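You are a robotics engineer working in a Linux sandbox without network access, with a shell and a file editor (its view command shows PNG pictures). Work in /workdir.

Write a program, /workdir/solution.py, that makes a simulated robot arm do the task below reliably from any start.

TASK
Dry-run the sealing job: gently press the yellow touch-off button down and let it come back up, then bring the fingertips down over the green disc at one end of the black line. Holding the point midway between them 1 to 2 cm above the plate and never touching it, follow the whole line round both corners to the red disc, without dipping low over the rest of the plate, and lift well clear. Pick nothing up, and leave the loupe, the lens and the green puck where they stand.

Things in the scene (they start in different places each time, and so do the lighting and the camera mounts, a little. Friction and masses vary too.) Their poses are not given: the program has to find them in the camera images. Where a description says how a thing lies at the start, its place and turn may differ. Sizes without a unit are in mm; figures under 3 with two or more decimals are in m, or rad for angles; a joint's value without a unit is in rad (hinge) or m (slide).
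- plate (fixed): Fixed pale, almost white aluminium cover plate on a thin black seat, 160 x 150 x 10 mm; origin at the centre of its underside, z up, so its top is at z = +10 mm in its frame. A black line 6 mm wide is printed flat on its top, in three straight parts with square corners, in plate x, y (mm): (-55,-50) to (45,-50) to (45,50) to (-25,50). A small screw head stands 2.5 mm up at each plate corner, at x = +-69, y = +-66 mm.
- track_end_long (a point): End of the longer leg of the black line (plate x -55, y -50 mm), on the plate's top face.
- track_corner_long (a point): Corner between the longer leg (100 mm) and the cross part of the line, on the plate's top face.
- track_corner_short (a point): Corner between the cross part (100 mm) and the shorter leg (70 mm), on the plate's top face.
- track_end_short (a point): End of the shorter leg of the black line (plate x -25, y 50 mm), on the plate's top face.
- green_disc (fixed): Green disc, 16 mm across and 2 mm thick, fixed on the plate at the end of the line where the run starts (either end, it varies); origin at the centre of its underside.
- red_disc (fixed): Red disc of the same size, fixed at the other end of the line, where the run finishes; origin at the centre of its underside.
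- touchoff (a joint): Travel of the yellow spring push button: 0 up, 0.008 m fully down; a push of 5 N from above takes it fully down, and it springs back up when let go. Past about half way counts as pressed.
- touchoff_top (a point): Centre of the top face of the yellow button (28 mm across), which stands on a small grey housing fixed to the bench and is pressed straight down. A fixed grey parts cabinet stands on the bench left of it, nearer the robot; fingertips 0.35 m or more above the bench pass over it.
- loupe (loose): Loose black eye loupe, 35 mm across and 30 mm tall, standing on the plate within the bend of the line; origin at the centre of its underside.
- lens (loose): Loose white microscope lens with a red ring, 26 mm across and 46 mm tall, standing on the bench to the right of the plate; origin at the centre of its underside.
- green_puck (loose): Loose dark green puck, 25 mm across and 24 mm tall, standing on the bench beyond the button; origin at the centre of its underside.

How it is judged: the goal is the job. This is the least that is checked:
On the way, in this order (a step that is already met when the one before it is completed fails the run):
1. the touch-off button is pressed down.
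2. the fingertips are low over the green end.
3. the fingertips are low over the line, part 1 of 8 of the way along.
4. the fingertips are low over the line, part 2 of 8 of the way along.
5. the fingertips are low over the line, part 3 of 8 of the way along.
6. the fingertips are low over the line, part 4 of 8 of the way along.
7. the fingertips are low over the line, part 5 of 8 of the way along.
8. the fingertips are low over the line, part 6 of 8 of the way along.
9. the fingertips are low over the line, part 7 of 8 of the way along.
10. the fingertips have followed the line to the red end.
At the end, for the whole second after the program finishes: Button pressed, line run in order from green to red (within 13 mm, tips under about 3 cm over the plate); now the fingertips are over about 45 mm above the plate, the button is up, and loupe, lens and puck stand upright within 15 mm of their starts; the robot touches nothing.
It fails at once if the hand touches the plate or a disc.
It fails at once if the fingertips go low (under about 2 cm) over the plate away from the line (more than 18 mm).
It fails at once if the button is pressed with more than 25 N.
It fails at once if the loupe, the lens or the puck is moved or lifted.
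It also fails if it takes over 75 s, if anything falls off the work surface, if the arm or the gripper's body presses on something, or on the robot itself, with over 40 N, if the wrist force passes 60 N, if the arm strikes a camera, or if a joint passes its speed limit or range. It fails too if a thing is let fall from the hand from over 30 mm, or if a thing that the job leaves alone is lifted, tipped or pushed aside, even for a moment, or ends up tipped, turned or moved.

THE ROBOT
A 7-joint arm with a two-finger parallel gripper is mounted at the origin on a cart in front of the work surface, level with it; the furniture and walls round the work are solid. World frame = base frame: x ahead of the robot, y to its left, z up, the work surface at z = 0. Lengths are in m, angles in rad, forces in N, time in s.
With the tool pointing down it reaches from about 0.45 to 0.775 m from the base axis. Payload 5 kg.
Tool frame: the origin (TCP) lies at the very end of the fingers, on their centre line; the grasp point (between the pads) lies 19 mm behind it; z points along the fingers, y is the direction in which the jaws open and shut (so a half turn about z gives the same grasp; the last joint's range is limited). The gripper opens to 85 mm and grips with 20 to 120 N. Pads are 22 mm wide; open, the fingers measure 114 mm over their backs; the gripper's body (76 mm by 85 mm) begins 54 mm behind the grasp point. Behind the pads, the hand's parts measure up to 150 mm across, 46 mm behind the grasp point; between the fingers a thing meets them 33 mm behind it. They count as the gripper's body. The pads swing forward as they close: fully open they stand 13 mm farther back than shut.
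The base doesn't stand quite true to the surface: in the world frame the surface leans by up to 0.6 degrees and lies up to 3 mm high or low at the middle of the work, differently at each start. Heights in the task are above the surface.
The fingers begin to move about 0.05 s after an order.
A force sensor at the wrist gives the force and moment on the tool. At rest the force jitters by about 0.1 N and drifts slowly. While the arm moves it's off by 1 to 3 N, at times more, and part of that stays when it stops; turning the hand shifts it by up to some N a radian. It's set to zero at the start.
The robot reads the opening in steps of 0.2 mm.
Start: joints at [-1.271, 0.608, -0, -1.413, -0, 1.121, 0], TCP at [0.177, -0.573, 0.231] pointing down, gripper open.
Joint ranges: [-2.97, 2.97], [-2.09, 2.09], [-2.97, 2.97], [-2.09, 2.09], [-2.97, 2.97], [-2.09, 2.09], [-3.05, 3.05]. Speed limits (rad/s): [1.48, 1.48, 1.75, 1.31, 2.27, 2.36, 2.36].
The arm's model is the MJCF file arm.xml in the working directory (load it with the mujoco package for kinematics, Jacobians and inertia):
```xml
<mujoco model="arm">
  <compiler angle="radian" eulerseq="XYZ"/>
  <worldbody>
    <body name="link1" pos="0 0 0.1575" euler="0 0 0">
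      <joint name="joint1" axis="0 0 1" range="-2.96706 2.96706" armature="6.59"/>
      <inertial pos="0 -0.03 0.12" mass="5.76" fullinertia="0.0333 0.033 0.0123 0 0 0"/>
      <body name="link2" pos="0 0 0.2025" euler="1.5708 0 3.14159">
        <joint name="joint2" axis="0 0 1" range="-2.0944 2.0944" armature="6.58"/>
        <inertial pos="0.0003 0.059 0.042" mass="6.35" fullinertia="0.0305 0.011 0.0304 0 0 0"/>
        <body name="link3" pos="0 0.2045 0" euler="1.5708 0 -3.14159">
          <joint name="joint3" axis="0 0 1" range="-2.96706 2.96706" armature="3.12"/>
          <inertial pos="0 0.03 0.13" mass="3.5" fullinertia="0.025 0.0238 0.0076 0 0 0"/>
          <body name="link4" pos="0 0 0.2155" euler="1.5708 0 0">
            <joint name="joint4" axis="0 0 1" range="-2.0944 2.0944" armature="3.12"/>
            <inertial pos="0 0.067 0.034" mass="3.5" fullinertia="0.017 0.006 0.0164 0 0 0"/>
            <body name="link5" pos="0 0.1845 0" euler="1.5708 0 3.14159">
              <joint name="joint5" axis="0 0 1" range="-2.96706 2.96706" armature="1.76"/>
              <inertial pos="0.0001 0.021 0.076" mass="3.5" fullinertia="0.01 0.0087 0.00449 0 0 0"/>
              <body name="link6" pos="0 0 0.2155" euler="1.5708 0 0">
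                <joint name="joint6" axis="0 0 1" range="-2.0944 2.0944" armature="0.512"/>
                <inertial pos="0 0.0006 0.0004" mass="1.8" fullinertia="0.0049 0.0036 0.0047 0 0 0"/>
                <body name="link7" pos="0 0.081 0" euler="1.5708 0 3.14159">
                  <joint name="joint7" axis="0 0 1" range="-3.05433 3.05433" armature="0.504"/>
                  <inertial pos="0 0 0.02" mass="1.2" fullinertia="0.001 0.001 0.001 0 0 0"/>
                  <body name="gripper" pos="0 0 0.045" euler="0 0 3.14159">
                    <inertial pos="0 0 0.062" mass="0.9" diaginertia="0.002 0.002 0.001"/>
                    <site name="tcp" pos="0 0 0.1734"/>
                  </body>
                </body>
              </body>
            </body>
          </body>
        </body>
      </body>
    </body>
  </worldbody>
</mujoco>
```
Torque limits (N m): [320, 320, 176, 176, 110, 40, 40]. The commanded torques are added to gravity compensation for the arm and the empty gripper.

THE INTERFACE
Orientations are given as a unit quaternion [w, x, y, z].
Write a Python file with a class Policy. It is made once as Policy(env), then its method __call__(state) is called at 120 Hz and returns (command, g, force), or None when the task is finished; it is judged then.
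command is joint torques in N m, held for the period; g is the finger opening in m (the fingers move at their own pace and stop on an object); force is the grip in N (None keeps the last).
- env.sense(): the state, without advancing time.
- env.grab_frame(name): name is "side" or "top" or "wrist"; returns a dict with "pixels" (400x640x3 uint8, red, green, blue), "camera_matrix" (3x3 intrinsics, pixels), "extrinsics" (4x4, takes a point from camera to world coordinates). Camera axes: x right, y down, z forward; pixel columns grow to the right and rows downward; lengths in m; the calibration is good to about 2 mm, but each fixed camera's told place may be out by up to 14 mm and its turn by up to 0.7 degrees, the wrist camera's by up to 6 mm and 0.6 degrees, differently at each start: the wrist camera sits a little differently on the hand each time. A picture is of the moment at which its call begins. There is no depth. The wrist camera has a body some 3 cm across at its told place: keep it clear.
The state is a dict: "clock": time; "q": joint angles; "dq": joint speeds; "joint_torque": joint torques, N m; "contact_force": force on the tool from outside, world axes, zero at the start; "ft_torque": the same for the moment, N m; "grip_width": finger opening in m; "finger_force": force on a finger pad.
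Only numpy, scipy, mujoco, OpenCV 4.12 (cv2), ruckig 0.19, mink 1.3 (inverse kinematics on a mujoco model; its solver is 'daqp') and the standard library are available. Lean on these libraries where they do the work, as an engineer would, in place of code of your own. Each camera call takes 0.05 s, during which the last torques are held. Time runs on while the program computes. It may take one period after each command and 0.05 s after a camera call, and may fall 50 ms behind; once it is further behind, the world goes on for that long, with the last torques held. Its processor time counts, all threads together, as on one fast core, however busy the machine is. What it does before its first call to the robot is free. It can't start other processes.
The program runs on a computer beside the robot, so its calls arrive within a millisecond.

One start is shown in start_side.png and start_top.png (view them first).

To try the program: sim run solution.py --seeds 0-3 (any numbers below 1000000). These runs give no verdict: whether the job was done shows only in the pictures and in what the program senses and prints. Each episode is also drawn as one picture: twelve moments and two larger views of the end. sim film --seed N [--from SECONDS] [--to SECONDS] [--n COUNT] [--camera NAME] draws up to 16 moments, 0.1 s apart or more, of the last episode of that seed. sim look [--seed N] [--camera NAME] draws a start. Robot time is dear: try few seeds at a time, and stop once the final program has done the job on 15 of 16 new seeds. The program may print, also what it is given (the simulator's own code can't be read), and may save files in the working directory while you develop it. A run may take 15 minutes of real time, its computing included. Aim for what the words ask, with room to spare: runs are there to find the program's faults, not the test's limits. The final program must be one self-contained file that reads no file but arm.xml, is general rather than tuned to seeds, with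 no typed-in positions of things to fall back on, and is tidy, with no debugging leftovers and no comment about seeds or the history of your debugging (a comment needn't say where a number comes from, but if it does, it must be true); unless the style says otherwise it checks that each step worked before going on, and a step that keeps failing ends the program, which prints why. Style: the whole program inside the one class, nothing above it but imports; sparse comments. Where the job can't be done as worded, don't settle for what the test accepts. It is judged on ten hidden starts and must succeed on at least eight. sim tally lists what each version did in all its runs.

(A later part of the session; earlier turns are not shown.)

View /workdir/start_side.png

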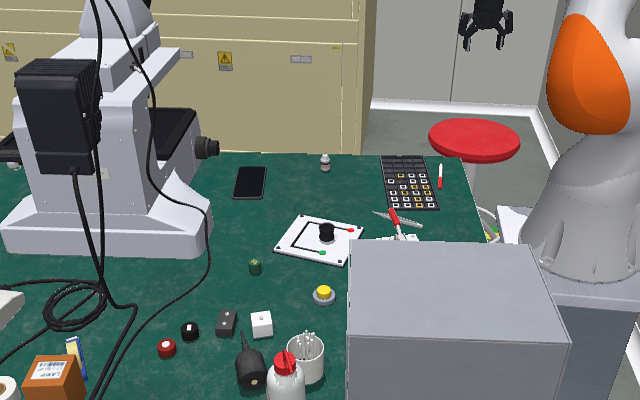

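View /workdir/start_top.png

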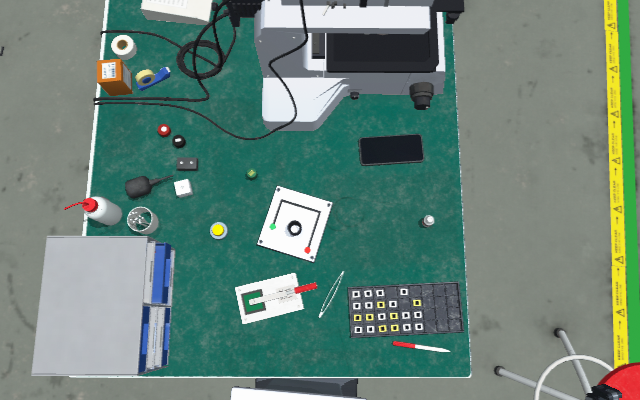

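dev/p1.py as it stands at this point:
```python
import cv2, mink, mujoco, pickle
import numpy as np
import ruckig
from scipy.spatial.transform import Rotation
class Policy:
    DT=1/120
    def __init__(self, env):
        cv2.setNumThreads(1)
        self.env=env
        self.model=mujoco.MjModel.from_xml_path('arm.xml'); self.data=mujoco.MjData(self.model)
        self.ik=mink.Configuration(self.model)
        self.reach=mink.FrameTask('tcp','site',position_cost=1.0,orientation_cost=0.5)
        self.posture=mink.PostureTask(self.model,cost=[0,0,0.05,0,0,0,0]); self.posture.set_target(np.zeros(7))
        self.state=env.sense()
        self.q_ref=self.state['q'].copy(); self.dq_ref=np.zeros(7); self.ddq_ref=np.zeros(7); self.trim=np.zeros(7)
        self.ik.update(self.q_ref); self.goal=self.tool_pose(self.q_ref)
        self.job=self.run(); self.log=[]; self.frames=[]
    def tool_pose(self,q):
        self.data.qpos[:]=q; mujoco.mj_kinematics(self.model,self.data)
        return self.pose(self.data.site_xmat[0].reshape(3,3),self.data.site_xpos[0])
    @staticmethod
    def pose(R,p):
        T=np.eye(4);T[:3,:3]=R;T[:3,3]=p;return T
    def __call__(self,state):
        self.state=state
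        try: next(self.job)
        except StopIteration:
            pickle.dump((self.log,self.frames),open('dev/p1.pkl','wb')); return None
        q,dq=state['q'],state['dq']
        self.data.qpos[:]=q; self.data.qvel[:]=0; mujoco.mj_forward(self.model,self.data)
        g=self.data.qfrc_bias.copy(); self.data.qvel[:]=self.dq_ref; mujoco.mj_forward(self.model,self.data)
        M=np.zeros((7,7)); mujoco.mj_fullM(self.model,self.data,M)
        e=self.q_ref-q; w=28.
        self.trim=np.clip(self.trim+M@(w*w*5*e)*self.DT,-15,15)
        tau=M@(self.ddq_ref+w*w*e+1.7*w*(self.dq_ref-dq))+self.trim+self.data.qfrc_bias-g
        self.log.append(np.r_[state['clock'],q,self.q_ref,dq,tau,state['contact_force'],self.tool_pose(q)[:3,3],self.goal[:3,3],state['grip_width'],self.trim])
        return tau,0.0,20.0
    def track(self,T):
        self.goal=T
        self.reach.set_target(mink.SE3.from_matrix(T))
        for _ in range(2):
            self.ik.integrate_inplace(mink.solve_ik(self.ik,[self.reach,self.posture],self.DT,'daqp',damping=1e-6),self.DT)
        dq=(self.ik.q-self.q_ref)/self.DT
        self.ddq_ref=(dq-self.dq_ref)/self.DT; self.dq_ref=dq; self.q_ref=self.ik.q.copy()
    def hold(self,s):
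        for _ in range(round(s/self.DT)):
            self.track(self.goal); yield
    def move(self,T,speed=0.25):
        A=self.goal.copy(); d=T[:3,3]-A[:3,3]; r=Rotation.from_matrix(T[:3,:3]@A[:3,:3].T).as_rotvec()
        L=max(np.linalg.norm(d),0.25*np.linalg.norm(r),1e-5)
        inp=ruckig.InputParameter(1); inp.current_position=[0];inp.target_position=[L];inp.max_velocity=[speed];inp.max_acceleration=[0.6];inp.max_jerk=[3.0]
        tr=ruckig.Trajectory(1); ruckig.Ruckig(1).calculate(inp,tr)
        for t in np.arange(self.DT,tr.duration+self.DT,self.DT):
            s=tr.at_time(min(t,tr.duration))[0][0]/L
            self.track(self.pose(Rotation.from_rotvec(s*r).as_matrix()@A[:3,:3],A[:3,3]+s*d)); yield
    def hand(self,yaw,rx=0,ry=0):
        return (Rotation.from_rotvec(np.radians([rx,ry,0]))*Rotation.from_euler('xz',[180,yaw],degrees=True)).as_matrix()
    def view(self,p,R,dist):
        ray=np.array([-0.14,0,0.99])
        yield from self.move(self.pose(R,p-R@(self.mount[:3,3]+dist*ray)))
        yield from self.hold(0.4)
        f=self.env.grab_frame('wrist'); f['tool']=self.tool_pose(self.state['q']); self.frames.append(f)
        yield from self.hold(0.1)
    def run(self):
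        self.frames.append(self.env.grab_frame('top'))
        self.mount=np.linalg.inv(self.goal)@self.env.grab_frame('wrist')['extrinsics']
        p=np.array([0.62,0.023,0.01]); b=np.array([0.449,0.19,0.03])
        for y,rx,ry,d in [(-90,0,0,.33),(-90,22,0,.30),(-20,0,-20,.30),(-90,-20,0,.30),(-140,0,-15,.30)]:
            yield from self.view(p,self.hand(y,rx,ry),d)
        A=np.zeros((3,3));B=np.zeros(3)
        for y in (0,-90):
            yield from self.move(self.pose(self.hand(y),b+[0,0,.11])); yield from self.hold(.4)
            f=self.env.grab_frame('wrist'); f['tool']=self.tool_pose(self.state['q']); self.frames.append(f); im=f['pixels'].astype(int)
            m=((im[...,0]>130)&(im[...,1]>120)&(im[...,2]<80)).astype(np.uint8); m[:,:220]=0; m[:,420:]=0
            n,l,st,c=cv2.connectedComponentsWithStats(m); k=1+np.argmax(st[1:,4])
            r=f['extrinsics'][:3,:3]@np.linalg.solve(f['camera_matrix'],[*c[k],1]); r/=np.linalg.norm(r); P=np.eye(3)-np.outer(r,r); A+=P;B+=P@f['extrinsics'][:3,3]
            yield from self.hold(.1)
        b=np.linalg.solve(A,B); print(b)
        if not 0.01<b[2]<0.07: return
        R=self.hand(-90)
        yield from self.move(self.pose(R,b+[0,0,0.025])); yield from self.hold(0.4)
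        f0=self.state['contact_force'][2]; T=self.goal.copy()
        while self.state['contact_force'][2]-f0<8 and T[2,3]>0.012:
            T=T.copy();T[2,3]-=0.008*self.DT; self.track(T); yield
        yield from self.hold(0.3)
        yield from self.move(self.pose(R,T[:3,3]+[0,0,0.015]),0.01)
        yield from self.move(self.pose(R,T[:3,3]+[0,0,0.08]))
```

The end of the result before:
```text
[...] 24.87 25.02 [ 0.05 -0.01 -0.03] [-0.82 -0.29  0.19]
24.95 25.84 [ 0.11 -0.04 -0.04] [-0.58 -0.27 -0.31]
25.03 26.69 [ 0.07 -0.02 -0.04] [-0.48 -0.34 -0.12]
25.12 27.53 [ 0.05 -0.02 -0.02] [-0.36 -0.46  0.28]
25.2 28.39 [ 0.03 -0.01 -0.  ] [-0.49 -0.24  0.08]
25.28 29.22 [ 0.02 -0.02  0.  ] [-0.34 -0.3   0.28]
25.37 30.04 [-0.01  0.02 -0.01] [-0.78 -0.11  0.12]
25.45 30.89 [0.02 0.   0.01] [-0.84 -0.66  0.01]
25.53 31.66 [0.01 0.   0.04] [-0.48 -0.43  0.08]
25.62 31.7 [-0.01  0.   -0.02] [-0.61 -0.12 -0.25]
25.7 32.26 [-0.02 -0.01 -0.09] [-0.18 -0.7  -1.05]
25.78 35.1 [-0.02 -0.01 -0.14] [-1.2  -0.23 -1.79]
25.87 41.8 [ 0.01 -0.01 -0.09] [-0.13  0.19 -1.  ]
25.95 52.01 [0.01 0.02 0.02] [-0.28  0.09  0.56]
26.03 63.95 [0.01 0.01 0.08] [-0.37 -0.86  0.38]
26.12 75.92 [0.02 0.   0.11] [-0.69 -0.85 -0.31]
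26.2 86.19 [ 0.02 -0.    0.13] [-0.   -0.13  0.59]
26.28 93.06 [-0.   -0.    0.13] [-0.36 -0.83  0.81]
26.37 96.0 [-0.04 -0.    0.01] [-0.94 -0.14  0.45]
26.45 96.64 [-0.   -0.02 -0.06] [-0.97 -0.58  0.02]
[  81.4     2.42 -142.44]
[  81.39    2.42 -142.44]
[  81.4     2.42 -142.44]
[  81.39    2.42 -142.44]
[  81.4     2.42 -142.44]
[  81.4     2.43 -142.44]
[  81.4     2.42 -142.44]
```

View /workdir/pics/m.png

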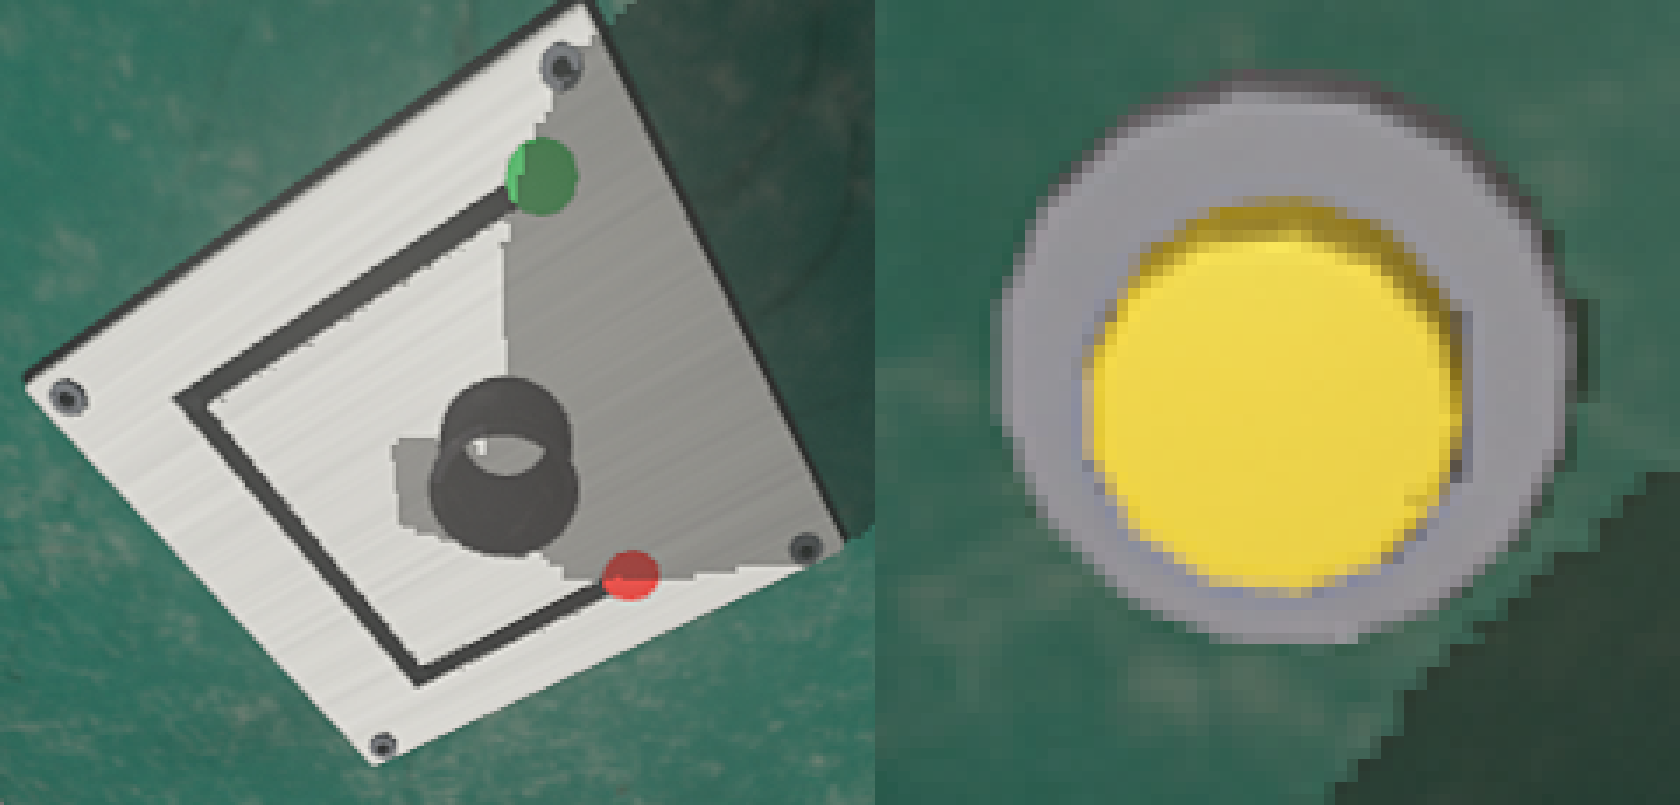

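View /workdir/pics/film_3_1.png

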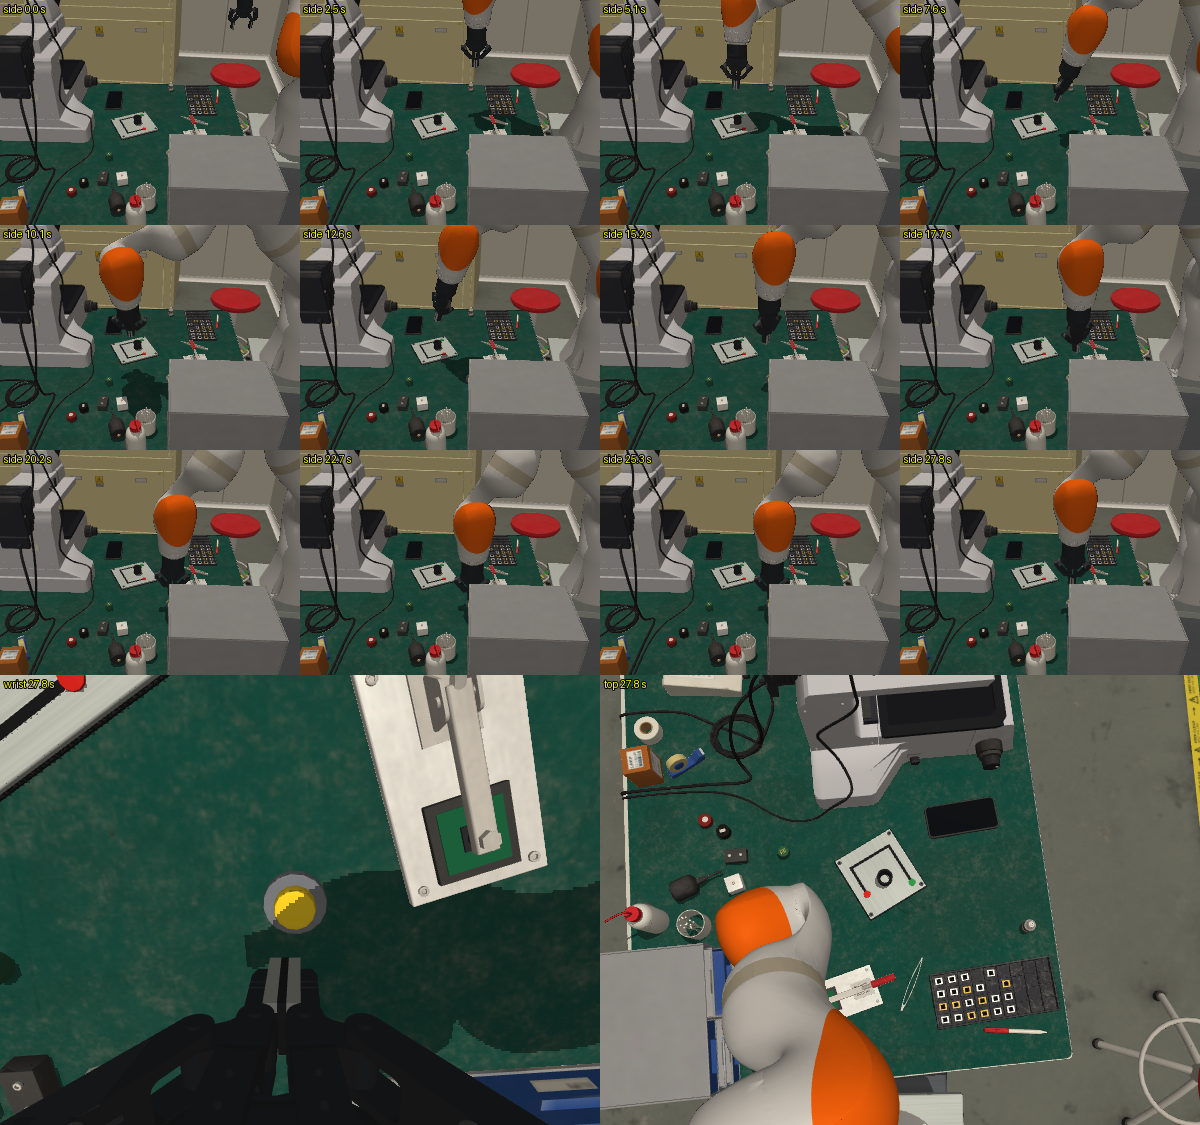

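```bash
cd /workdir; cat > solution.py <<'E'
from collections import deque

import cv2
import mink
import mujoco
import numpy as np
import ruckig
from scipy.optimize import least_squares
from scipy.spatial.transform import Rotation


class Policy:
    """Presses the touch-off button, then hovers along the plate's line from green to red."""

    class Failure(Exception):
        pass

    DT = 1 / 120
    TRIES = 3
    BANDWIDTH = 28.0
    TORQUE_LIMIT = np.array([320, 320, 176, 176, 110, 40, 40])
    BUMP_FORCE = 18.0

    # The plate frame used here lies on the plate's top face.
    PLATE_SIZE = np.array([0.160, 0.150])
    PLATE_TOP = 0.010
    LINE = np.array([[-55, -50], [45, -50], [45, 50], [-25, 50]]) / 1000
    SCREWS = np.array([[-69, -66], [69, -66], [69, 66], [-69, 66]]) / 1000
    MARKS = np.c_[np.r_[LINE, SCREWS], np.array([1, 0, 0, 1, 1.25, 1.25, 1.25, 1.25]) / 1000]
    DISC_SIZE = 0.016
    BUTTON_SIZE = 0.028
    BUTTON_TRAVEL = 0.008

    HOVER = 0.015
    CLEAR = 0.10
    TRACE_SPEED = 0.04
    PRESS_SPEED = 0.006
    PRESS_FORCE = 7.0
    # Hand yaw and sideways lean, in degrees. The working yaw keeps the camera off the cabinet.
    WORK_YAW = -90
    PLATE_VIEWS = [(-90, 0), (-130, 18), (-70, 22), (0, 0), (-50, -22), (-110, -20)]

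    def __init__(self, env):
        cv2.setNumThreads(1)
        self.env = env
        self.model = mujoco.MjModel.from_xml_path("arm.xml")
        self.model.opt.gravity[:] = 0
        self.data = mujoco.MjData(self.model)
        self.ik = mink.Configuration(self.model)
        self.tcp_task = mink.FrameTask("tcp", "site", position_cost=1.0, orientation_cost=0.5)
        self.elbow_task = mink.PostureTask(self.model, cost=[0, 0, 0.05, 0, 0, 0, 0])
        self.elbow_task.set_target(np.zeros(7))
        self.limits = [mink.ConfigurationLimit(self.model, min_distance_from_limits=0.04)]

        self.state = env.sense()
        self.q_ref = np.array(self.state["q"])
        self.dq_ref, self.ddq_ref, self.trim = np.zeros((3, 7))
        self.ik.update(self.q_ref)
        self.goal = self.tool_pose(self.q_ref)
        self.forces = deque([np.zeros(3)], maxlen=4)
        self.guarded = True
        self.mount = None
        self.job = self.run()

    def __call__(self, state):
        self.state = state
        self.forces.append(np.array(state["contact_force"]))
        try:
            next(self.job)
        except StopIteration:
            return None
        return self.torque(), 0.0, 20.0

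    # The job

    def run(self):
        try:
            rough_plate, rough_button = yield from self.retry(self.overview)
            plate, green_first = yield from self.retry(self.survey_plate, rough_plate)
            yield from self.retry(self.touch_off, rough_button)
            yield from self.trace(plate, green_first)
            print("Done: button pressed and line followed from green to red.")
        except self.Failure as why:
            print(f"Stopped: {why}.")
            self.guarded = False
            yield from self.rise()
        yield from self.hold(0.3)

    def retry(self, step, *args):
        for attempt in range(self.TRIES):
            try:
                return (yield from step(*args, attempt))
            except self.Failure as why:
                if attempt == self.TRIES - 1:
                    raise
                print(f"Trying again: {why}.")
                self.guarded = False
                yield from self.rise()
                self.guarded = True

    def overview(self, attempt):
        yield from self.hold(0.1 + 0.5 * attempt)
        told = self.env.grab_frame("wrist")["extrinsics"]
        self.mount = np.linalg.inv(self.tool_pose(self.state["q"])) @ told
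        yield from self.hold(0.1)
        frame = self.env.grab_frame("top")
        reach = self.pose(np.eye(3), [0.6, 0, self.PLATE_TOP])
        found = self.find_plate(frame, reach, (0.3, 0.45), 0.002)
        yield from self.hold(0.1)
        button = self.find_button(frame, reach, (0.25, 0.45), 0.002)
        if found is None or button is None:
            missing = "plate" if found is None else "button"
            raise self.Failure(f"the top camera does not show the {missing}")
        return found[0][:3, 3], button

    def survey_plate(self, centre, attempt):
        bearing = np.arctan2(centre[1], centre[0])
        aim = np.array([-0.12, 0, 0.99]) * (0.32 + 0.025 * attempt)
        views, greens = [], set()
        for yaw, lean in self.PLATE_VIEWS:
            turn = Rotation.from_euler("z", bearing).as_matrix() @ self.hand(yaw, lean)
            yield from self.move(self.pose(turn, centre - turn @ (self.mount[:3, 3] + aim)))
            frame = yield from self.look()
            found = self.find_plate(frame, self.pose(np.eye(3), centre), (0.13, 0.13), 0.001)
            yield from self.hold(0.05)
            if found is not None:
                plate, green_first = found
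                centre = plate[:3, 3]
                greens.add(green_first)
                views.append((frame, self.find_marks(frame, plate, green_first)))
                yield from self.hold(0.05)
        if len(views) < len(self.PLATE_VIEWS) - 1 or len(greens) != 1:
            raise self.Failure("the wrist camera did not get enough agreeing views of the plate")
        plate, mount = self.adjust(views, plate)
        self.mount = mount
        yield from self.hold(0.2)
        return plate, green_first

    def survey_button(self, near, attempt):
        # Triangulates the middle of the yellow cap, half its travel below its top.
        normal, moment = np.zeros((3, 3)), np.zeros(3)
        for yaw in (self.WORK_YAW + 80, self.WORK_YAW):
            yield from self.move(self.pose(self.hand(yaw), near + [0, 0, 0.13 + 0.02 * attempt]))
            frame = yield from self.look()
            seen = self.find_button(frame, self.pose(np.eye(3), near), (0.07, 0.07), 0.0005)
            if seen is None:
                raise self.Failure("the wrist camera does not show the button")
            near, eye = seen, frame["extrinsics"][:3, 3]
            ray = (seen - eye) / np.linalg.norm(seen - eye)
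            across = np.eye(3) - np.outer(ray, ray)
            normal += across
            moment += across @ eye
            yield from self.hold(0.05)
        top = np.linalg.solve(normal, moment) + [0, 0, self.BUTTON_TRAVEL / 2]
        if not self.BUTTON_TRAVEL < top[2] < 0.07:
            raise self.Failure("the views of the button disagree")
        return top

    def touch_off(self, near, attempt):
        top = yield from self.survey_button(near, attempt)
        yield from self.go(top + [0, 0, 0.010], 0.12)
        free = yield from self.weigh()
        while np.mean(self.forces, axis=0)[2] - free < self.PRESS_FORCE:
            if self.goal[2, 3] < top[2] - self.BUTTON_TRAVEL - 0.005:
                raise self.Failure("the button's end stop was not felt")
            self.track(self.pose(np.eye(3), [0, 0, -self.PRESS_SPEED * self.DT]) @ self.goal)
            yield
        bottom = self.tool_pose(self.state["q"])[:3, 3]
        yield from self.hold(0.3)

        # A button that went down and is coming back still pushes near the top of its travel.
        yield from self.go(bottom + [0, 0, 0.75 * self.BUTTON_TRAVEL], 0.01)
        pushed = yield from self.weigh()
        yield from self.go(bottom + [0, 0, 1.5 * self.BUTTON_TRAVEL], 0.01)
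        free = yield from self.weigh()
        if pushed - free < 0.7:
            raise self.Failure("the button did not spring back under the fingers")
        if abs(bottom[2] + self.BUTTON_TRAVEL - top[2]) > 0.004:
            raise self.Failure("the heights seen and felt at the button disagree")
        yield from self.rise()

    def trace(self, plate, green_first):
        line = self.LINE if green_first else self.LINE[::-1]
        path = self.apply(plate, np.c_[line, np.full(len(line), self.HOVER)])
        yield from self.go([*path[0, :2], self.goal[2, 3]])
        yield from self.go(path[0] + [0, 0, 0.02], 0.12)
        for point in path:
            yield from self.go(point, self.TRACE_SPEED)
            yield from self.hold(0.2)
            if np.linalg.norm(self.tool_pose(self.state["q"])[:3, 3] - point) > 0.002:
                raise self.Failure("the fingertips are off the line")
        yield from self.go(path[-1] + [0, 0, self.CLEAR], 0.12)

    # Vision

    def look(self):
        yield from self.hold(0.3)
        tool = self.tool_pose(self.state["q"])
        return dict(self.env.grab_frame("wrist"), tool=tool, extrinsics=tool @ self.mount)

    @staticmethod
    def homography(frame, plane):
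        seen = np.linalg.inv(frame["extrinsics"]) @ plane
        return frame["camera_matrix"] @ seen[:3, [0, 1, 3]]

    def rectify(self, frame, plane, half, step):
        """The picture resampled on a plane, with each pixel's plane coordinates."""
        xs, ys = (np.arange(-h, h + step / 2, step) for h in half)
        grid = np.array([[step, 0, xs[0]], [0, step, ys[0]], [0, 0, 1]])
        image = cv2.warpPerspective(frame["pixels"], self.homography(frame, plane) @ grid,
                                    (len(xs), len(ys)), flags=cv2.INTER_LINEAR | cv2.WARP_INVERSE_MAP)
        return image.astype(np.float32), np.dstack(np.meshgrid(xs, ys))

    @staticmethod
    def colour_mask(image, colour):
        r, g, b = cv2.split(image)
        total = r + g + b + 15
        if colour == "green":
            return g - np.maximum(r, b) > 0.09 * total
        if colour == "red":
            return r - np.maximum(g, b) > 0.14 * total
        return (np.minimum(r, g) - b > 0.15 * total) & (r > 0.8 * g)

    @staticmethod
    def round_blobs(mask, xy, diameter):
        """Centres of the filled round blobs of about this size, the best match first."""
        step = xy[0, 1, 0] - xy[0, 0, 0]
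        _, _, stats, centres = cv2.connectedComponentsWithStats(mask.astype(np.uint8))
        area, span = stats[1:, 4], stats[1:, 2:4].max(axis=1)
        misfit = np.abs(np.log(2 * step * np.sqrt(area / np.pi) / diameter))
        order = np.argsort(misfit)
        keep = (misfit < 0.3) & (area > 0.5 * span ** 2)
        return xy[0, 0] + step * centres[1:][order[keep[order]]]

    def find_button(self, frame, plane, half, step):
        image, xy = self.rectify(frame, plane, half, step)
        blobs = self.round_blobs(self.colour_mask(image, "yellow"), xy, self.BUTTON_SIZE)
        return self.apply(plane, np.r_[blobs[0], 0]) if len(blobs) else None

    def find_plate(self, frame, plane, half, step):
        """Rough plate pose from the pair of discs, and whether green is on the longer leg."""
        image, xy = self.rectify(frame, plane, half, step)
        greens, reds = (self.round_blobs(self.colour_mask(image, colour), xy, self.DISC_SIZE)
                        for colour in ("green", "red"))
        chord = self.LINE[-1] - self.LINE[0]
        best, best_score = None, 0.5
        for green, red in ((g, r) for g in greens for r in reds):
            if abs(np.linalg.norm(red - green) / np.linalg.norm(chord) - 1) > 0.12:
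                continue
            for green_first, span in ((True, red - green), (False, green - red)):
                yaw = np.angle(complex(*span) / complex(*chord))
                turn = Rotation.from_euler("z", yaw).as_matrix()
                origin = (green + red - turn[:2, :2] @ (self.LINE[0] + self.LINE[-1])) / 2
                plate = plane @ self.pose(turn, [*origin, 0])
                score = self.line_score(frame, plate)
                if score > best_score:
                    best, best_score = (plate, green_first), score
        return best

    def line_score(self, frame, plate):
        """Share of places along the expected line with a dark stripe between pale sides."""
        hits = []
        for _, strip in self.line_strips(frame, plate):
            sides = np.minimum(strip[:, :8].max(axis=1), strip[:, -8:].max(axis=1))
            hits.extend(strip.min(axis=1) < 0.65 * sides)
        return np.mean(hits)

    def line_strips(self, frame, plate):
        """Brightness profiles across each part of the line, with their plate coordinates."""
        homography = self.homography(frame, plate)
        offsets = np.linspace(-0.010, 0.010, 41)
        for start, end in zip(self.LINE, self.LINE[1:]):
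            length = np.linalg.norm(end - start)
            along = (end - start) / length
            spine = start + np.outer(np.arange(0.013, length - 0.012, 0.002), along)
            xy = spine[:, None] + np.outer(offsets, [-along[1], along[0]])
            pixels = cv2.perspectiveTransform(xy, homography).astype(np.float32)
            yield xy, cv2.remap(frame["pixels"], pixels, None, cv2.INTER_LINEAR).mean(axis=2)

    def find_marks(self, frame, plate, green_first):
        """Pixels of the line's ends and corners and of the screws; NaN for those not seen."""
        marks = np.full((len(self.MARKS), 2), np.nan)
        lines = []
        for xy, strip in self.line_strips(frame, plate):
            darkness = self.darkness(strip, np.ones((1, 21), np.uint8))
            weight = np.clip(darkness / (darkness.max(axis=1, keepdims=True) + 1e-6) - 0.25, 1e-6, 0.5)
            middles = (xy * weight[..., None]).sum(axis=1) / weight.sum(axis=1)[:, None]
            fit = cv2.fitLine((1000 * middles).astype(np.float32), cv2.DIST_HUBER, 0.2, 0.01, 0.001)
            dx, dy, x, y = fit.ravel()
            lines.append([-dy, dx, (dy * x - dx * y) / 1000])
        for i in (1, 2):
            corner = np.cross(lines[i - 1], lines[i])
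            marks[i] = corner[:2] / corner[2]

        colours = dict(zip((0, 3) if green_first else (3, 0), ("green", "red")))
        for i in (0, 3, 4, 5, 6, 7):
            plane = plate @ self.pose(np.eye(3), [*self.MARKS[i, :2], 0])
            image, xy = self.rectify(frame, plane, (0.013, 0.013), 0.0004)
            if i in colours:
                blobs = self.round_blobs(self.colour_mask(image, colours[i]), xy, self.DISC_SIZE)
            else:
                darkness = self.darkness(image.mean(axis=2), np.ones((31, 31), np.uint8))
                blobs = self.round_blobs(darkness > 0.2, xy, 0.009)
            if len(blobs):
                marks[i] = self.MARKS[i, :2] + blobs[0]
        projected = np.c_[marks, np.ones(len(marks))] @ self.homography(frame, plate).T
        return projected[:, :2] / projected[:, 2:]

    @staticmethod
    def darkness(grey, kernel):
        # Relative to the local background, so that broad shadows drop out.
        return 1 - (grey + 1) / (cv2.morphologyEx(grey, cv2.MORPH_CLOSE, kernel) + 1)

    def adjust(self, views, plate):
        """Bundle adjustment of the plate's pose and the wrist camera's mount over all views."""
        tools = np.linalg.inv([frame["tool"] for frame, _ in views])
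        pixels = np.array([marks for _, marks in views])
        seen = np.isfinite(pixels[..., 0])
        intrinsics = views[0][0]["camera_matrix"]
        points = np.c_[self.MARKS, np.ones(len(self.MARKS))].T
        spread = np.repeat([0.03, 0.03, 0.01, 0.005], 3)

        def unpack(x):
            turns = Rotation.from_rotvec([x[0:3], x[6:9]]).as_matrix()
            return plate @ self.pose(turns[0], x[3:6]), self.mount @ self.pose(turns[1], x[9:12])

        def misses(x):
            new_plate, mount = unpack(x)
            rays = intrinsics @ (np.linalg.inv(mount) @ tools @ new_plate @ points)[:, :3]
            return ((rays[:, :2] / rays[:, 2:]).transpose(0, 2, 1) - pixels)[seen].ravel()

        fit = least_squares(lambda x: np.r_[misses(x) / 0.3, x / spread], np.zeros(12),
                            loss="soft_l1", x_scale=spread, ftol=1e-5, max_nfev=40)
        result, mount = unpack(fit.x)
        if np.percentile(np.abs(misses(fit.x)), 80) > 1.0:
            raise self.Failure("the views of the plate do not fit together")
        if abs(result[2, 3] - self.PLATE_TOP) > 0.008 or result[2, 2] < np.cos(np.radians(2)):
            raise self.Failure("the plate does not seem to lie flat on the bench")
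        return result, mount

    # Motion

    @staticmethod
    def pose(rotation, position):
        matrix = np.eye(4)
        matrix[:3, :3], matrix[:3, 3] = rotation, position
        return matrix

    @staticmethod
    def apply(pose, points):
        return points @ pose[:3, :3].T + pose[:3, 3]

    @staticmethod
    def hand(yaw, lean=0):
        return Rotation.from_euler("xzx", [180, yaw, lean], degrees=True).as_matrix()

    def tool_pose(self, q):
        self.data.qpos[:] = q
        mujoco.mj_kinematics(self.model, self.data)
        site = self.data.site("tcp")
        return self.pose(site.xmat.reshape(3, 3), site.xpos)

    def weigh(self):
        yield from self.hold(0.15)
        readings = []
        for _ in self.hold(0.2):
            readings.append(self.state["contact_force"][2])
            yield
        return np.mean(readings)

    def rise(self):
        x, y, z = self.goal[:3, 3]
        yield from self.hold(0.1)
        yield from self.go([x, y, max(z, self.PLATE_TOP + self.CLEAR)], 0.12)

    def go(self, position, speed=0.25):
        yield from self.move(self.pose(self.goal[:3, :3], position), speed)

    def move(self, target, speed=0.25):
        """Jerk-limited straight move of the fingertips."""
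        start = self.goal
        shift = target[:3, 3] - start[:3, 3]
        twist = Rotation.from_matrix(target[:3, :3] @ start[:3, :3].T).as_rotvec()
        length = max(np.linalg.norm(shift), 0.25 * np.linalg.norm(twist), 1e-5)
        request = ruckig.InputParameter(1)
        request.current_position, request.target_position = [0.0], [length]
        request.max_velocity, request.max_acceleration, request.max_jerk = [speed], [0.6], [3.0]
        profile = ruckig.Trajectory(1)
        ruckig.Ruckig(1).calculate(request, profile)
        for t in np.arange(self.DT, profile.duration + self.DT, self.DT):
            share = profile.at_time(min(t, profile.duration))[0][0] / length
            turn = Rotation.from_rotvec(share * twist).as_matrix()
            self.track(self.pose(turn @ start[:3, :3], start[:3, 3] + share * shift))
            yield

    def hold(self, seconds):
        for _ in range(round(seconds / self.DT)):
            self.track(self.goal)
            yield

    def track(self, target):
        if self.guarded and np.linalg.norm(np.mean(self.forces, axis=0)) > self.BUMP_FORCE:
            raise self.Failure("the hand bumped into something")
        if self.guarded and np.linalg.norm(self.tool_pose(self.q_ref)[:3, 3] - self.goal[:3, 3]) > 0.002:
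            raise self.Failure("a pose is out of the arm's reach")
        self.goal = target
        self.tcp_task.set_target(mink.SE3.from_matrix(target))
        for _ in range(2):
            velocity = mink.solve_ik(self.ik, [self.tcp_task, self.elbow_task], self.DT, "daqp",
                                     damping=1e-6, limits=self.limits)
            self.ik.integrate_inplace(velocity, self.DT)
        dq = (self.ik.q - self.q_ref) / self.DT
        self.ddq_ref = np.clip((dq - self.dq_ref) / self.DT, -8, 8)
        self.q_ref, self.dq_ref = self.ik.q.copy(), dq

    def torque(self):
        """Computed-torque PID; the robot adds gravity compensation itself."""
        q, dq, w = self.state["q"], self.state["dq"], self.BANDWIDTH
        self.data.qpos[:], self.data.qvel[:] = q, self.dq_ref
        mujoco.mj_forward(self.model, self.data)
        inertia = np.zeros((7, 7))
        mujoco.mj_fullM(self.model, self.data, inertia)
        spring = w * w * (self.q_ref - q)
        self.trim = np.clip(self.trim + 5 * self.DT * inertia @ spring, -15, 15)
        wanted = self.ddq_ref + spring + 1.7 * w * (self.dq_ref - dq)
        return np.clip(inertia @ wanted + self.data.qfrc_bias + self.trim,
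                       -self.TORQUE_LIMIT, self.TORQUE_LIMIT)
E
cat > dev/v.py <<'E'
import sys,pickle,time,numpy as np
sys.path.insert(0,'.'); import solution
from solution import Policy
np.set_printoptions(precision=2,suppress=True,linewidth=160)
class E:
    def sense(s): return dict(q=np.array([-1.271,.608,0,-1.413,0,1.121,0]))
p=Policy(E()); L,F=pickle.load(open('dev/p1.pkl','rb'))
p.mount=np.linalg.inv(F[1]['tool'])@F[1]['extrinsics']
reach=p.pose(np.eye(3),[.6,0,.01]); t=time.time()
pl,g=p.find_plate(F[0],reach,(.3,.45),.002); b=p.find_button(F[0],reach,(.25,.45),.002); print(pl[:3,3]*1e3,g,b*1e3,time.time()-t, p.line_score(F[0],pl))
c=pl[:3,3];V=[]
for f in F[1:6]:
    t=time.time();pl,g=p.find_plate(f,p.pose(np.eye(3),c),(.13,.13),.001);m=p.find_marks(f,pl,g);V.append((f,m));print(pl[:3,3]*1e3,g,p.line_score(f,pl),np.isfinite(m[:,0]),time.time()-t)
def rep(V):
    t=time.time();P,M=p.adjust(V,pl);print('plate',P[:3,3]*1e3,np.degrees(P[:2,2]),'mount',(M-p.mount)[:3,3]*1e3,time.time()-t);return P,M
P,M=rep(V)
for f,m in V:
    X=p.apply(np.linalg.inv(f['tool']@M)@P,p.MARKS)@f['camera_matrix'].T; print((X[:,:2]/X[:,2:]-m).ravel())
for i in range(5): rep(V[:i]+V[i+1:])
A=np.zeros((3,3));B=np.zeros(3)
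for f in F[6:]:
    f=dict(f,extrinsics=f['tool']@M);s=p.find_button(f,p.pose(np.eye(3),b),(.07,.07),.0005);e=f['extrinsics'][:3,3];r=(s-e)/np.linalg.norm(s-e);Q=np.eye(3)-np.outer(r,r);A+=Q;B+=Q@e
print(np.linalg.solve(A,B)*1e3+[0,0,4])
E
python dev/v.py
```

```text
[622.    27.62  10.  ] True [451.18 194.36  10.  ] 0.011290311813354492 1.0
[637.    11.81  10.  ] True 1.0 [ True  True  True  True  True  True  True  True] 0.008180856704711914
[636.88  12.02  10.  ] True 1.0 [ True  True  True  True  True  True  True  True] 0.006026506423950195
[632.69  14.91  10.  ] True 1.0 [ True  True  True  True  True  True  True  True] 0.006086111068725586
[636.86  11.49  10.  ] True 1.0 [ True  True  True  True  True  True  True  True] 0.0059413909912109375
[636.95   7.57  10.  ] True 1.0 [ True  True  True  True  True  True False  True] 0.005947589874267578
plate [632.32  10.23   9.27] [ 0.48 -0.08] mount [0.63 3.79 0.77] 0.013252019882202148
[ 0.02  0.02  0.03 -0.04 -0.01 -0.04  0.12 -0.07 -0.01  0.03 -0.14  0.   -0.13  0.1   0.09  0.06]
[ 0.08 -0.1   0.13 -0.1  -0.03 -0.12  0.18 -0.08 -0.28  0.4  -0.07  0.01 -0.14  0.   -0.02  0.07]
[-0.03  0.19  0.05  0.19  0.01  0.14  0.21  0.17  0.06 -0.17 -0.03 -0.14 -0.12 -0.27 -0.06 -0.07]
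[ 0.06  0.25  0.12  0.13  0.1   0.1   0.09  0.03 -0.2  -0.11 -0.07 -0.18 -0.25 -0.18  0.09 -0.11]
[ 0.18 -0.08  0.16 -0.08  0.11 -0.02  0.12 -0.18 -0.23  0.11 -0.1   0.06   nan   nan -0.15  0.11]
plate [632.33  10.24   9.28] [ 0.48 -0.08] mount [0.53 3.76 0.79] 0.009969472885131836
plate [632.35  10.26   9.27] [ 0.5  -0.01] mount [0.64 3.79 0.74] 0.009699344635009766
plate [632.32  10.19   9.23] [ 0.45 -0.14] mount [0.98 3.71 0.86] 0.009457826614379883
plate [632.31  10.22   9.31] [ 0.49 -0.1 ] mount [0.56 3.8  0.72] 0.011254549026489258
plate [632.32  10.25   9.25] [ 0.48 -0.04] mount [0.52 3.78 0.77] 0.012529134750366211
[460.43 176.25  22.76]
```

```bash
cd /workdir; cat > dev/k.py <<'E'
import sys,pickle,numpy as np
sys.path.insert(0,'.'); from solution import Policy
from scipy.spatial.transform import Rotation
np.set_printoptions(precision=2,suppress=True,linewidth=160)
class E:
    def sense(s): return dict(q=np.array([-1.271,.608,0,-1.413,0,1.121,0]))
L,F=pickle.load(open('dev/p1.pkl','rb'))
for c,b in [((.47,0),(.44,.2)),((.47,-.2),(.44,0.05)),((.68,-.2),(.7,.22)),((.68,.1),(.44,.24)),((.48,.1),(.7,.05))]:
  for att in (0,2):
    p=Policy(E());p.mount=np.linalg.inv(F[1]['tool'])@F[1]['extrinsics'];c3=np.r_[c,.01];b3=np.r_[b,.02]
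    def job():
        for yaw,lean in p.PLATE_VIEWS:
            turn=Rotation.from_euler('z',np.arctan2(c[1],c[0])).as_matrix()@p.hand(yaw,lean)
            yield from p.move(p.pose(turn,c3-turn@(p.mount[:3,3]+np.array([-.12,0,.99])*(.32+.025*att))))
        for y in (-10,-90): yield from p.move(p.pose(p.hand(y),b3+[0,0,.13+.02*att]))
        yield from p.go(b3); yield from p.rise()
        for dx in (-.075,.075): yield from p.go(c3+[dx,0,.1]); yield from p.go(c3+[dx,0,.015])
    Q=[]
    try:
        for _ in job(): Q.append(np.r_[p.q_ref,p.dq_ref])
    except Exception as e: print(e,p.goal[:3,3])
    Q=np.array(Q);print(c,att,len(Q)//120,abs(Q[:,:7]).max(0),abs(Q[:,7:]).max(0)/[1.48,1.48,1.75,1.31,2.27,2.36,2.36])
E
python dev/k.py
```

```text
a pose is out of the arm's reach [0.41 0.07 0.11]
(0.47, 0) 0 19 [1.27 0.75 0.   2.05 0.44 1.12 2.54] [0.41 0.31 0.   0.43 0.27 0.21 0.79]
a pose is out of the arm's reach [0.41 0.07 0.11]
(0.47, 0) 2 19 [1.27 0.75 0.   2.05 0.41 1.12 2.52] [0.41 0.33 0.   0.42 0.24 0.24 0.76]
(0.47, -0.2) 0 22 [1.27 0.87 0.   2.05 0.44 1.12 2.5 ] [0.4  0.33 0.   0.49 0.26 0.24 0.76]
(0.47, -0.2) 2 23 [1.27 0.87 0.   2.05 0.4  1.15 2.47] [0.4  0.36 0.   0.49 0.23 0.26 0.73]
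(0.68, -0.2) 0 24 [1.27 1.32 0.   1.57 0.39 1.38 2.27] [0.3  0.27 0.   0.85 0.21 0.31 0.62]
(0.68, -0.2) 2 24 [1.27 1.32 0.   1.55 0.38 1.47 2.26] [0.3  0.27 0.   0.85 0.2  0.31 0.61]
(0.68, 0.1) 0 23 [1.27 1.25 0.   1.84 0.4  1.33 2.3 ] [0.36 0.29 0.   0.79 0.22 0.3  0.63]
(0.68, 0.1) 2 23 [1.27 1.25 0.   1.83 0.38 1.42 2.28] [0.36 0.32 0.   0.79 0.2  0.3  0.62]
a pose is out of the arm's reach [ 0.32 -0.23  0.21]
(0.48, 0.1) 0 1 [1.27 0.61 0.   2.05 0.   1.12 0.68] [0.41 0.23 0.   0.46 0.   0.11 0.27]
a pose is out of the arm's reach [ 0.35 -0.15  0.23]
(0.48, 0.1) 2 2 [1.27 0.61 0.   2.05 0.   1.12 0.91] [0.44 0.25 0.   0.44 0.   0.09 0.29]
```

```bash
cd /workdir; python - <<'E'
s=open('solution.py').read()
s=s.replace('''self.retry(self.overview)
''','''self.retry(self.overview)
            yield from self.swing_towards(rough_plate)
''')
s=s.replace('''    def go(self, position, speed=0.25):''','''    def swing_towards(self, point):
        # Half way round the base: the straight way would fold the elbow too far.
        x, y, z = self.goal[:3, 3]
        bearing = (np.arctan2(y, x) + np.arctan2(point[1], point[0])) / 2
        yield from self.go([np.hypot(x, y) * np.cos(bearing), np.hypot(x, y) * np.sin(bearing), z], 0.35)

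    def go(self, position, speed=0.22):''').replace("def move(self, target, speed=0.25)","def move(self, target, speed=0.22)")
open('solution.py','w').write(s)
k=open('dev/k.py').read().replace("    def job():\n","    def job():\n        yield from p.swing_towards(c3)\n").replace("(.47,0)","(.5,0)")
open('dev/k.py','w').write(k)
E
python dev/k.py
cat > dev/tail.py <<'E'

import pickle
Base=Policy
class Policy(Base):
    def __init__(s,env):
        s.log=[];s.rec={};super().__init__(env);np.set_printoptions(precision=2,suppress=True)
    def __call__(s,st):
        r=super().__call__(st)
        s.log.append(np.r_[st['clock'],s.tool_pose(st['q'])[:3,3],s.goal[:3,3],st['contact_force'],st['q']])
        if r is None:
            L=np.array(s.log);s.rec['log']=L
            if 'tt' in s.rec:
                P=s.rec['plate'];X=s.apply(np.linalg.inv(P),L[L[:,0]>s.rec['tt'],1:4]);print('min hover',X[:,2].min()*1e3)
                B=L[(L[:,0]>s.rec['tb'])&(L[:,0]<s.rec['tt'])];z=B[:,3].min()+.008;top=s.rec['top']
                print('felt-seen',round((z-top[2])*1e3,2),'felt top over plate plane',round(s.apply(np.linalg.inv(P),np.r_[top[:2],z])[2]*1e3,2))
            print('max err',abs(L[:,1:4]-L[:,4:7]).max()*1e3,'gap',np.diff(L[:,0]).max(),'qmax',abs(L[:,10:]).max(0))
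            pickle.dump(s.rec,open('dev/r_%d_%d.pkl'%tuple(s.rec.get('plate',np.eye(4))[:2,3]*1e3),'wb'))
        return r
    def adjust(s,views,plate):
        s.rec['views']=views;P,M=super().adjust(views,plate);s.rec.update(plate=P,mount=M)
        e=np.array([(lambda X:X[:,:2]/X[:,2:]-m)(s.apply(np.linalg.inv(f['tool']@M)@P,s.MARKS)@f['camera_matrix'].T) for f,m in views])
        print('plate',P[:3,3]*1e3,'lean',np.degrees(P[:2,2]),'mount',(M-s.mount)[:3,3]*1e3,'views',len(views),'nan',np.isnan(e[...,0]).sum(),'rms',np.sqrt(np.nanmean(e**2)).round(2),'max',np.nanmax(abs(e)).round(2));return P,M
    def survey_button(s,n,a):
        t=yield from super().survey_button(n,a);print('button',t*1e3,'rough',n*1e3);s.rec.update(top=t,tb=s.state['clock']);return t
    def weigh(s):
        w=yield from super().weigh();print('F',round(w,2),end=' ');return w
    def trace(s,p,g):
        s.rec['tt']=s.state['clock'];print('green on long',g);yield from super().trace(p,g)
E
cat solution.py dev/tail.py > dev/logged.py; sim run dev/logged.py --seeds 0-2
```

```text
(0.5, 0) 0 24 [1.27 0.87 0.   2.05 0.44 1.12 2.51] [0.41 0.3  0.   0.47 0.23 0.23 0.68]
(0.5, 0) 2 25 [1.27 0.87 0.   2.05 0.4  1.14 2.49] [0.41 0.3  0.   0.47 0.21 0.23 0.65]
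(0.47, -0.2) 0 24 [1.27 0.87 0.   2.05 0.44 1.12 2.5 ] [0.39 0.33 0.   0.44 0.23 0.22 0.67]
(0.47, -0.2) 2 24 [1.27 0.87 0.   2.05 0.4  1.15 2.47] [0.39 0.33 0.   0.44 0.21 0.23 0.64]
(0.68, -0.2) 0 25 [1.27 1.32 0.   1.48 0.39 1.38 2.27] [0.41 0.26 0.   0.8  0.19 0.28 0.55]
(0.68, -0.2) 2 26 [1.27 1.32 0.   1.48 0.38 1.47 2.26] [0.41 0.26 0.   0.8  0.18 0.28 0.53]
(0.68, 0.1) 0 25 [1.27 1.25 0.   1.83 0.4  1.33 2.3 ] [0.42 0.29 0.   0.73 0.19 0.27 0.56]
(0.68, 0.1) 2 25 [1.27 1.25 0.   1.83 0.38 1.42 2.28] [0.42 0.29 0.   0.73 0.18 0.27 0.55]
a pose is out of the arm's reach [0.41 0.1  0.11]
(0.48, 0.1) 0 21 [1.27 1.1  0.   2.05 0.44 1.15 2.52] [0.42 0.29 0.   0.64 0.23 0.18 0.68]
a pose is out of the arm's reach [0.41 0.1  0.11]
(0.48, 0.1) 2 22 [1.27 1.1  0.   2.05 0.41 1.22 2.5 ] [0.42 0.29 0.   0.64 0.21 0.18 0.66]
seed 0: ran (43.83 s)
  peaks (forces smoothed over 0.04 s; joint_speed as a share of its limit): {'wrist_N': 8.59, 'joint_speed': 0.62}
  printed:
    plate [571.23 -18.91  12.59] lean [-0.02 -0.32] mount [ 1.85 -2.51  1.57] views 6 nan 4 rms 0.08 max 0.18
    button [511.67 237.45  25.61] rough [523.12 240.63  10.  ]
    F 0.16 F 2.12 F -0.0 green on long False
    Done: button pressed and line followed from green to red.
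    min hover 14.977318367383564
    felt-seen 2.47 felt top over plate plane 14.1
    max err 0.14482534738699537 gap 0.058399999999999785 qmax [1.27 0.96 0.   1.83 0.42 1.12 2.43]
seed 1: ran (44.45 s)
  peaks (forces smoothed over 0.04 s; joint_speed as a share of its limit): {'wrist_N': 8.13, 'joint_speed': 0.59}
  printed:
    plate [632.26  10.24   9.24] lean [0.49 0.  ] mount [0.63 3.92 0.74] views 6 nan 0 rms 0.12 max 0.29
    button [460.35 176.22  22.83] rough [451.18 194.36  10.  ]
    F 0.31 F 2.18 F -0.04 green on long True
    Done: button pressed and line followed from green to red.
    min hover 14.975752891986355
    felt-seen 1.87 felt top over plate plane 14.0
    max err 0.18840757615637416 gap 0.058400000000000674 qmax [1.27 1.09 0.   1.85 0.4  1.22 2.35]
seed 2: ran (44.42 s)
  peaks (forces smoothed over 0.04 s; joint_speed as a share of its limit): {'wrist_N': 7.5, 'joint_speed': 0.65}
  printed:
    plate [537.84 -13.06   9.31] lean [-0.06 -0.45] mount [ 2.6  -0.85 -1.09] views 6 nan 4 rms 0.22 max 0.85
    button [650.86 205.32  23.4 ] rough [666.75 211.62  10.  ]
    F 0.36 F 2.21 F 0.06 green on long True
    Done: button pressed and line followed from green to red.
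    min hover 14.970336705069741
    felt-seen 1.68 felt top over plate plane 13.94
    max err 0.21080367576542525 gap 0.05840000000000245 qmax [1.27 1.07 0.   1.93 0.43 1.13 2.47]
seed 0 drawn, picture: /workdir/pics/film_6_0.png
seed 1 drawn, picture: /workdir/pics/film_6_1.png
seed 2 drawn, picture: /workdir/pics/film_6_2.png
3 run
```

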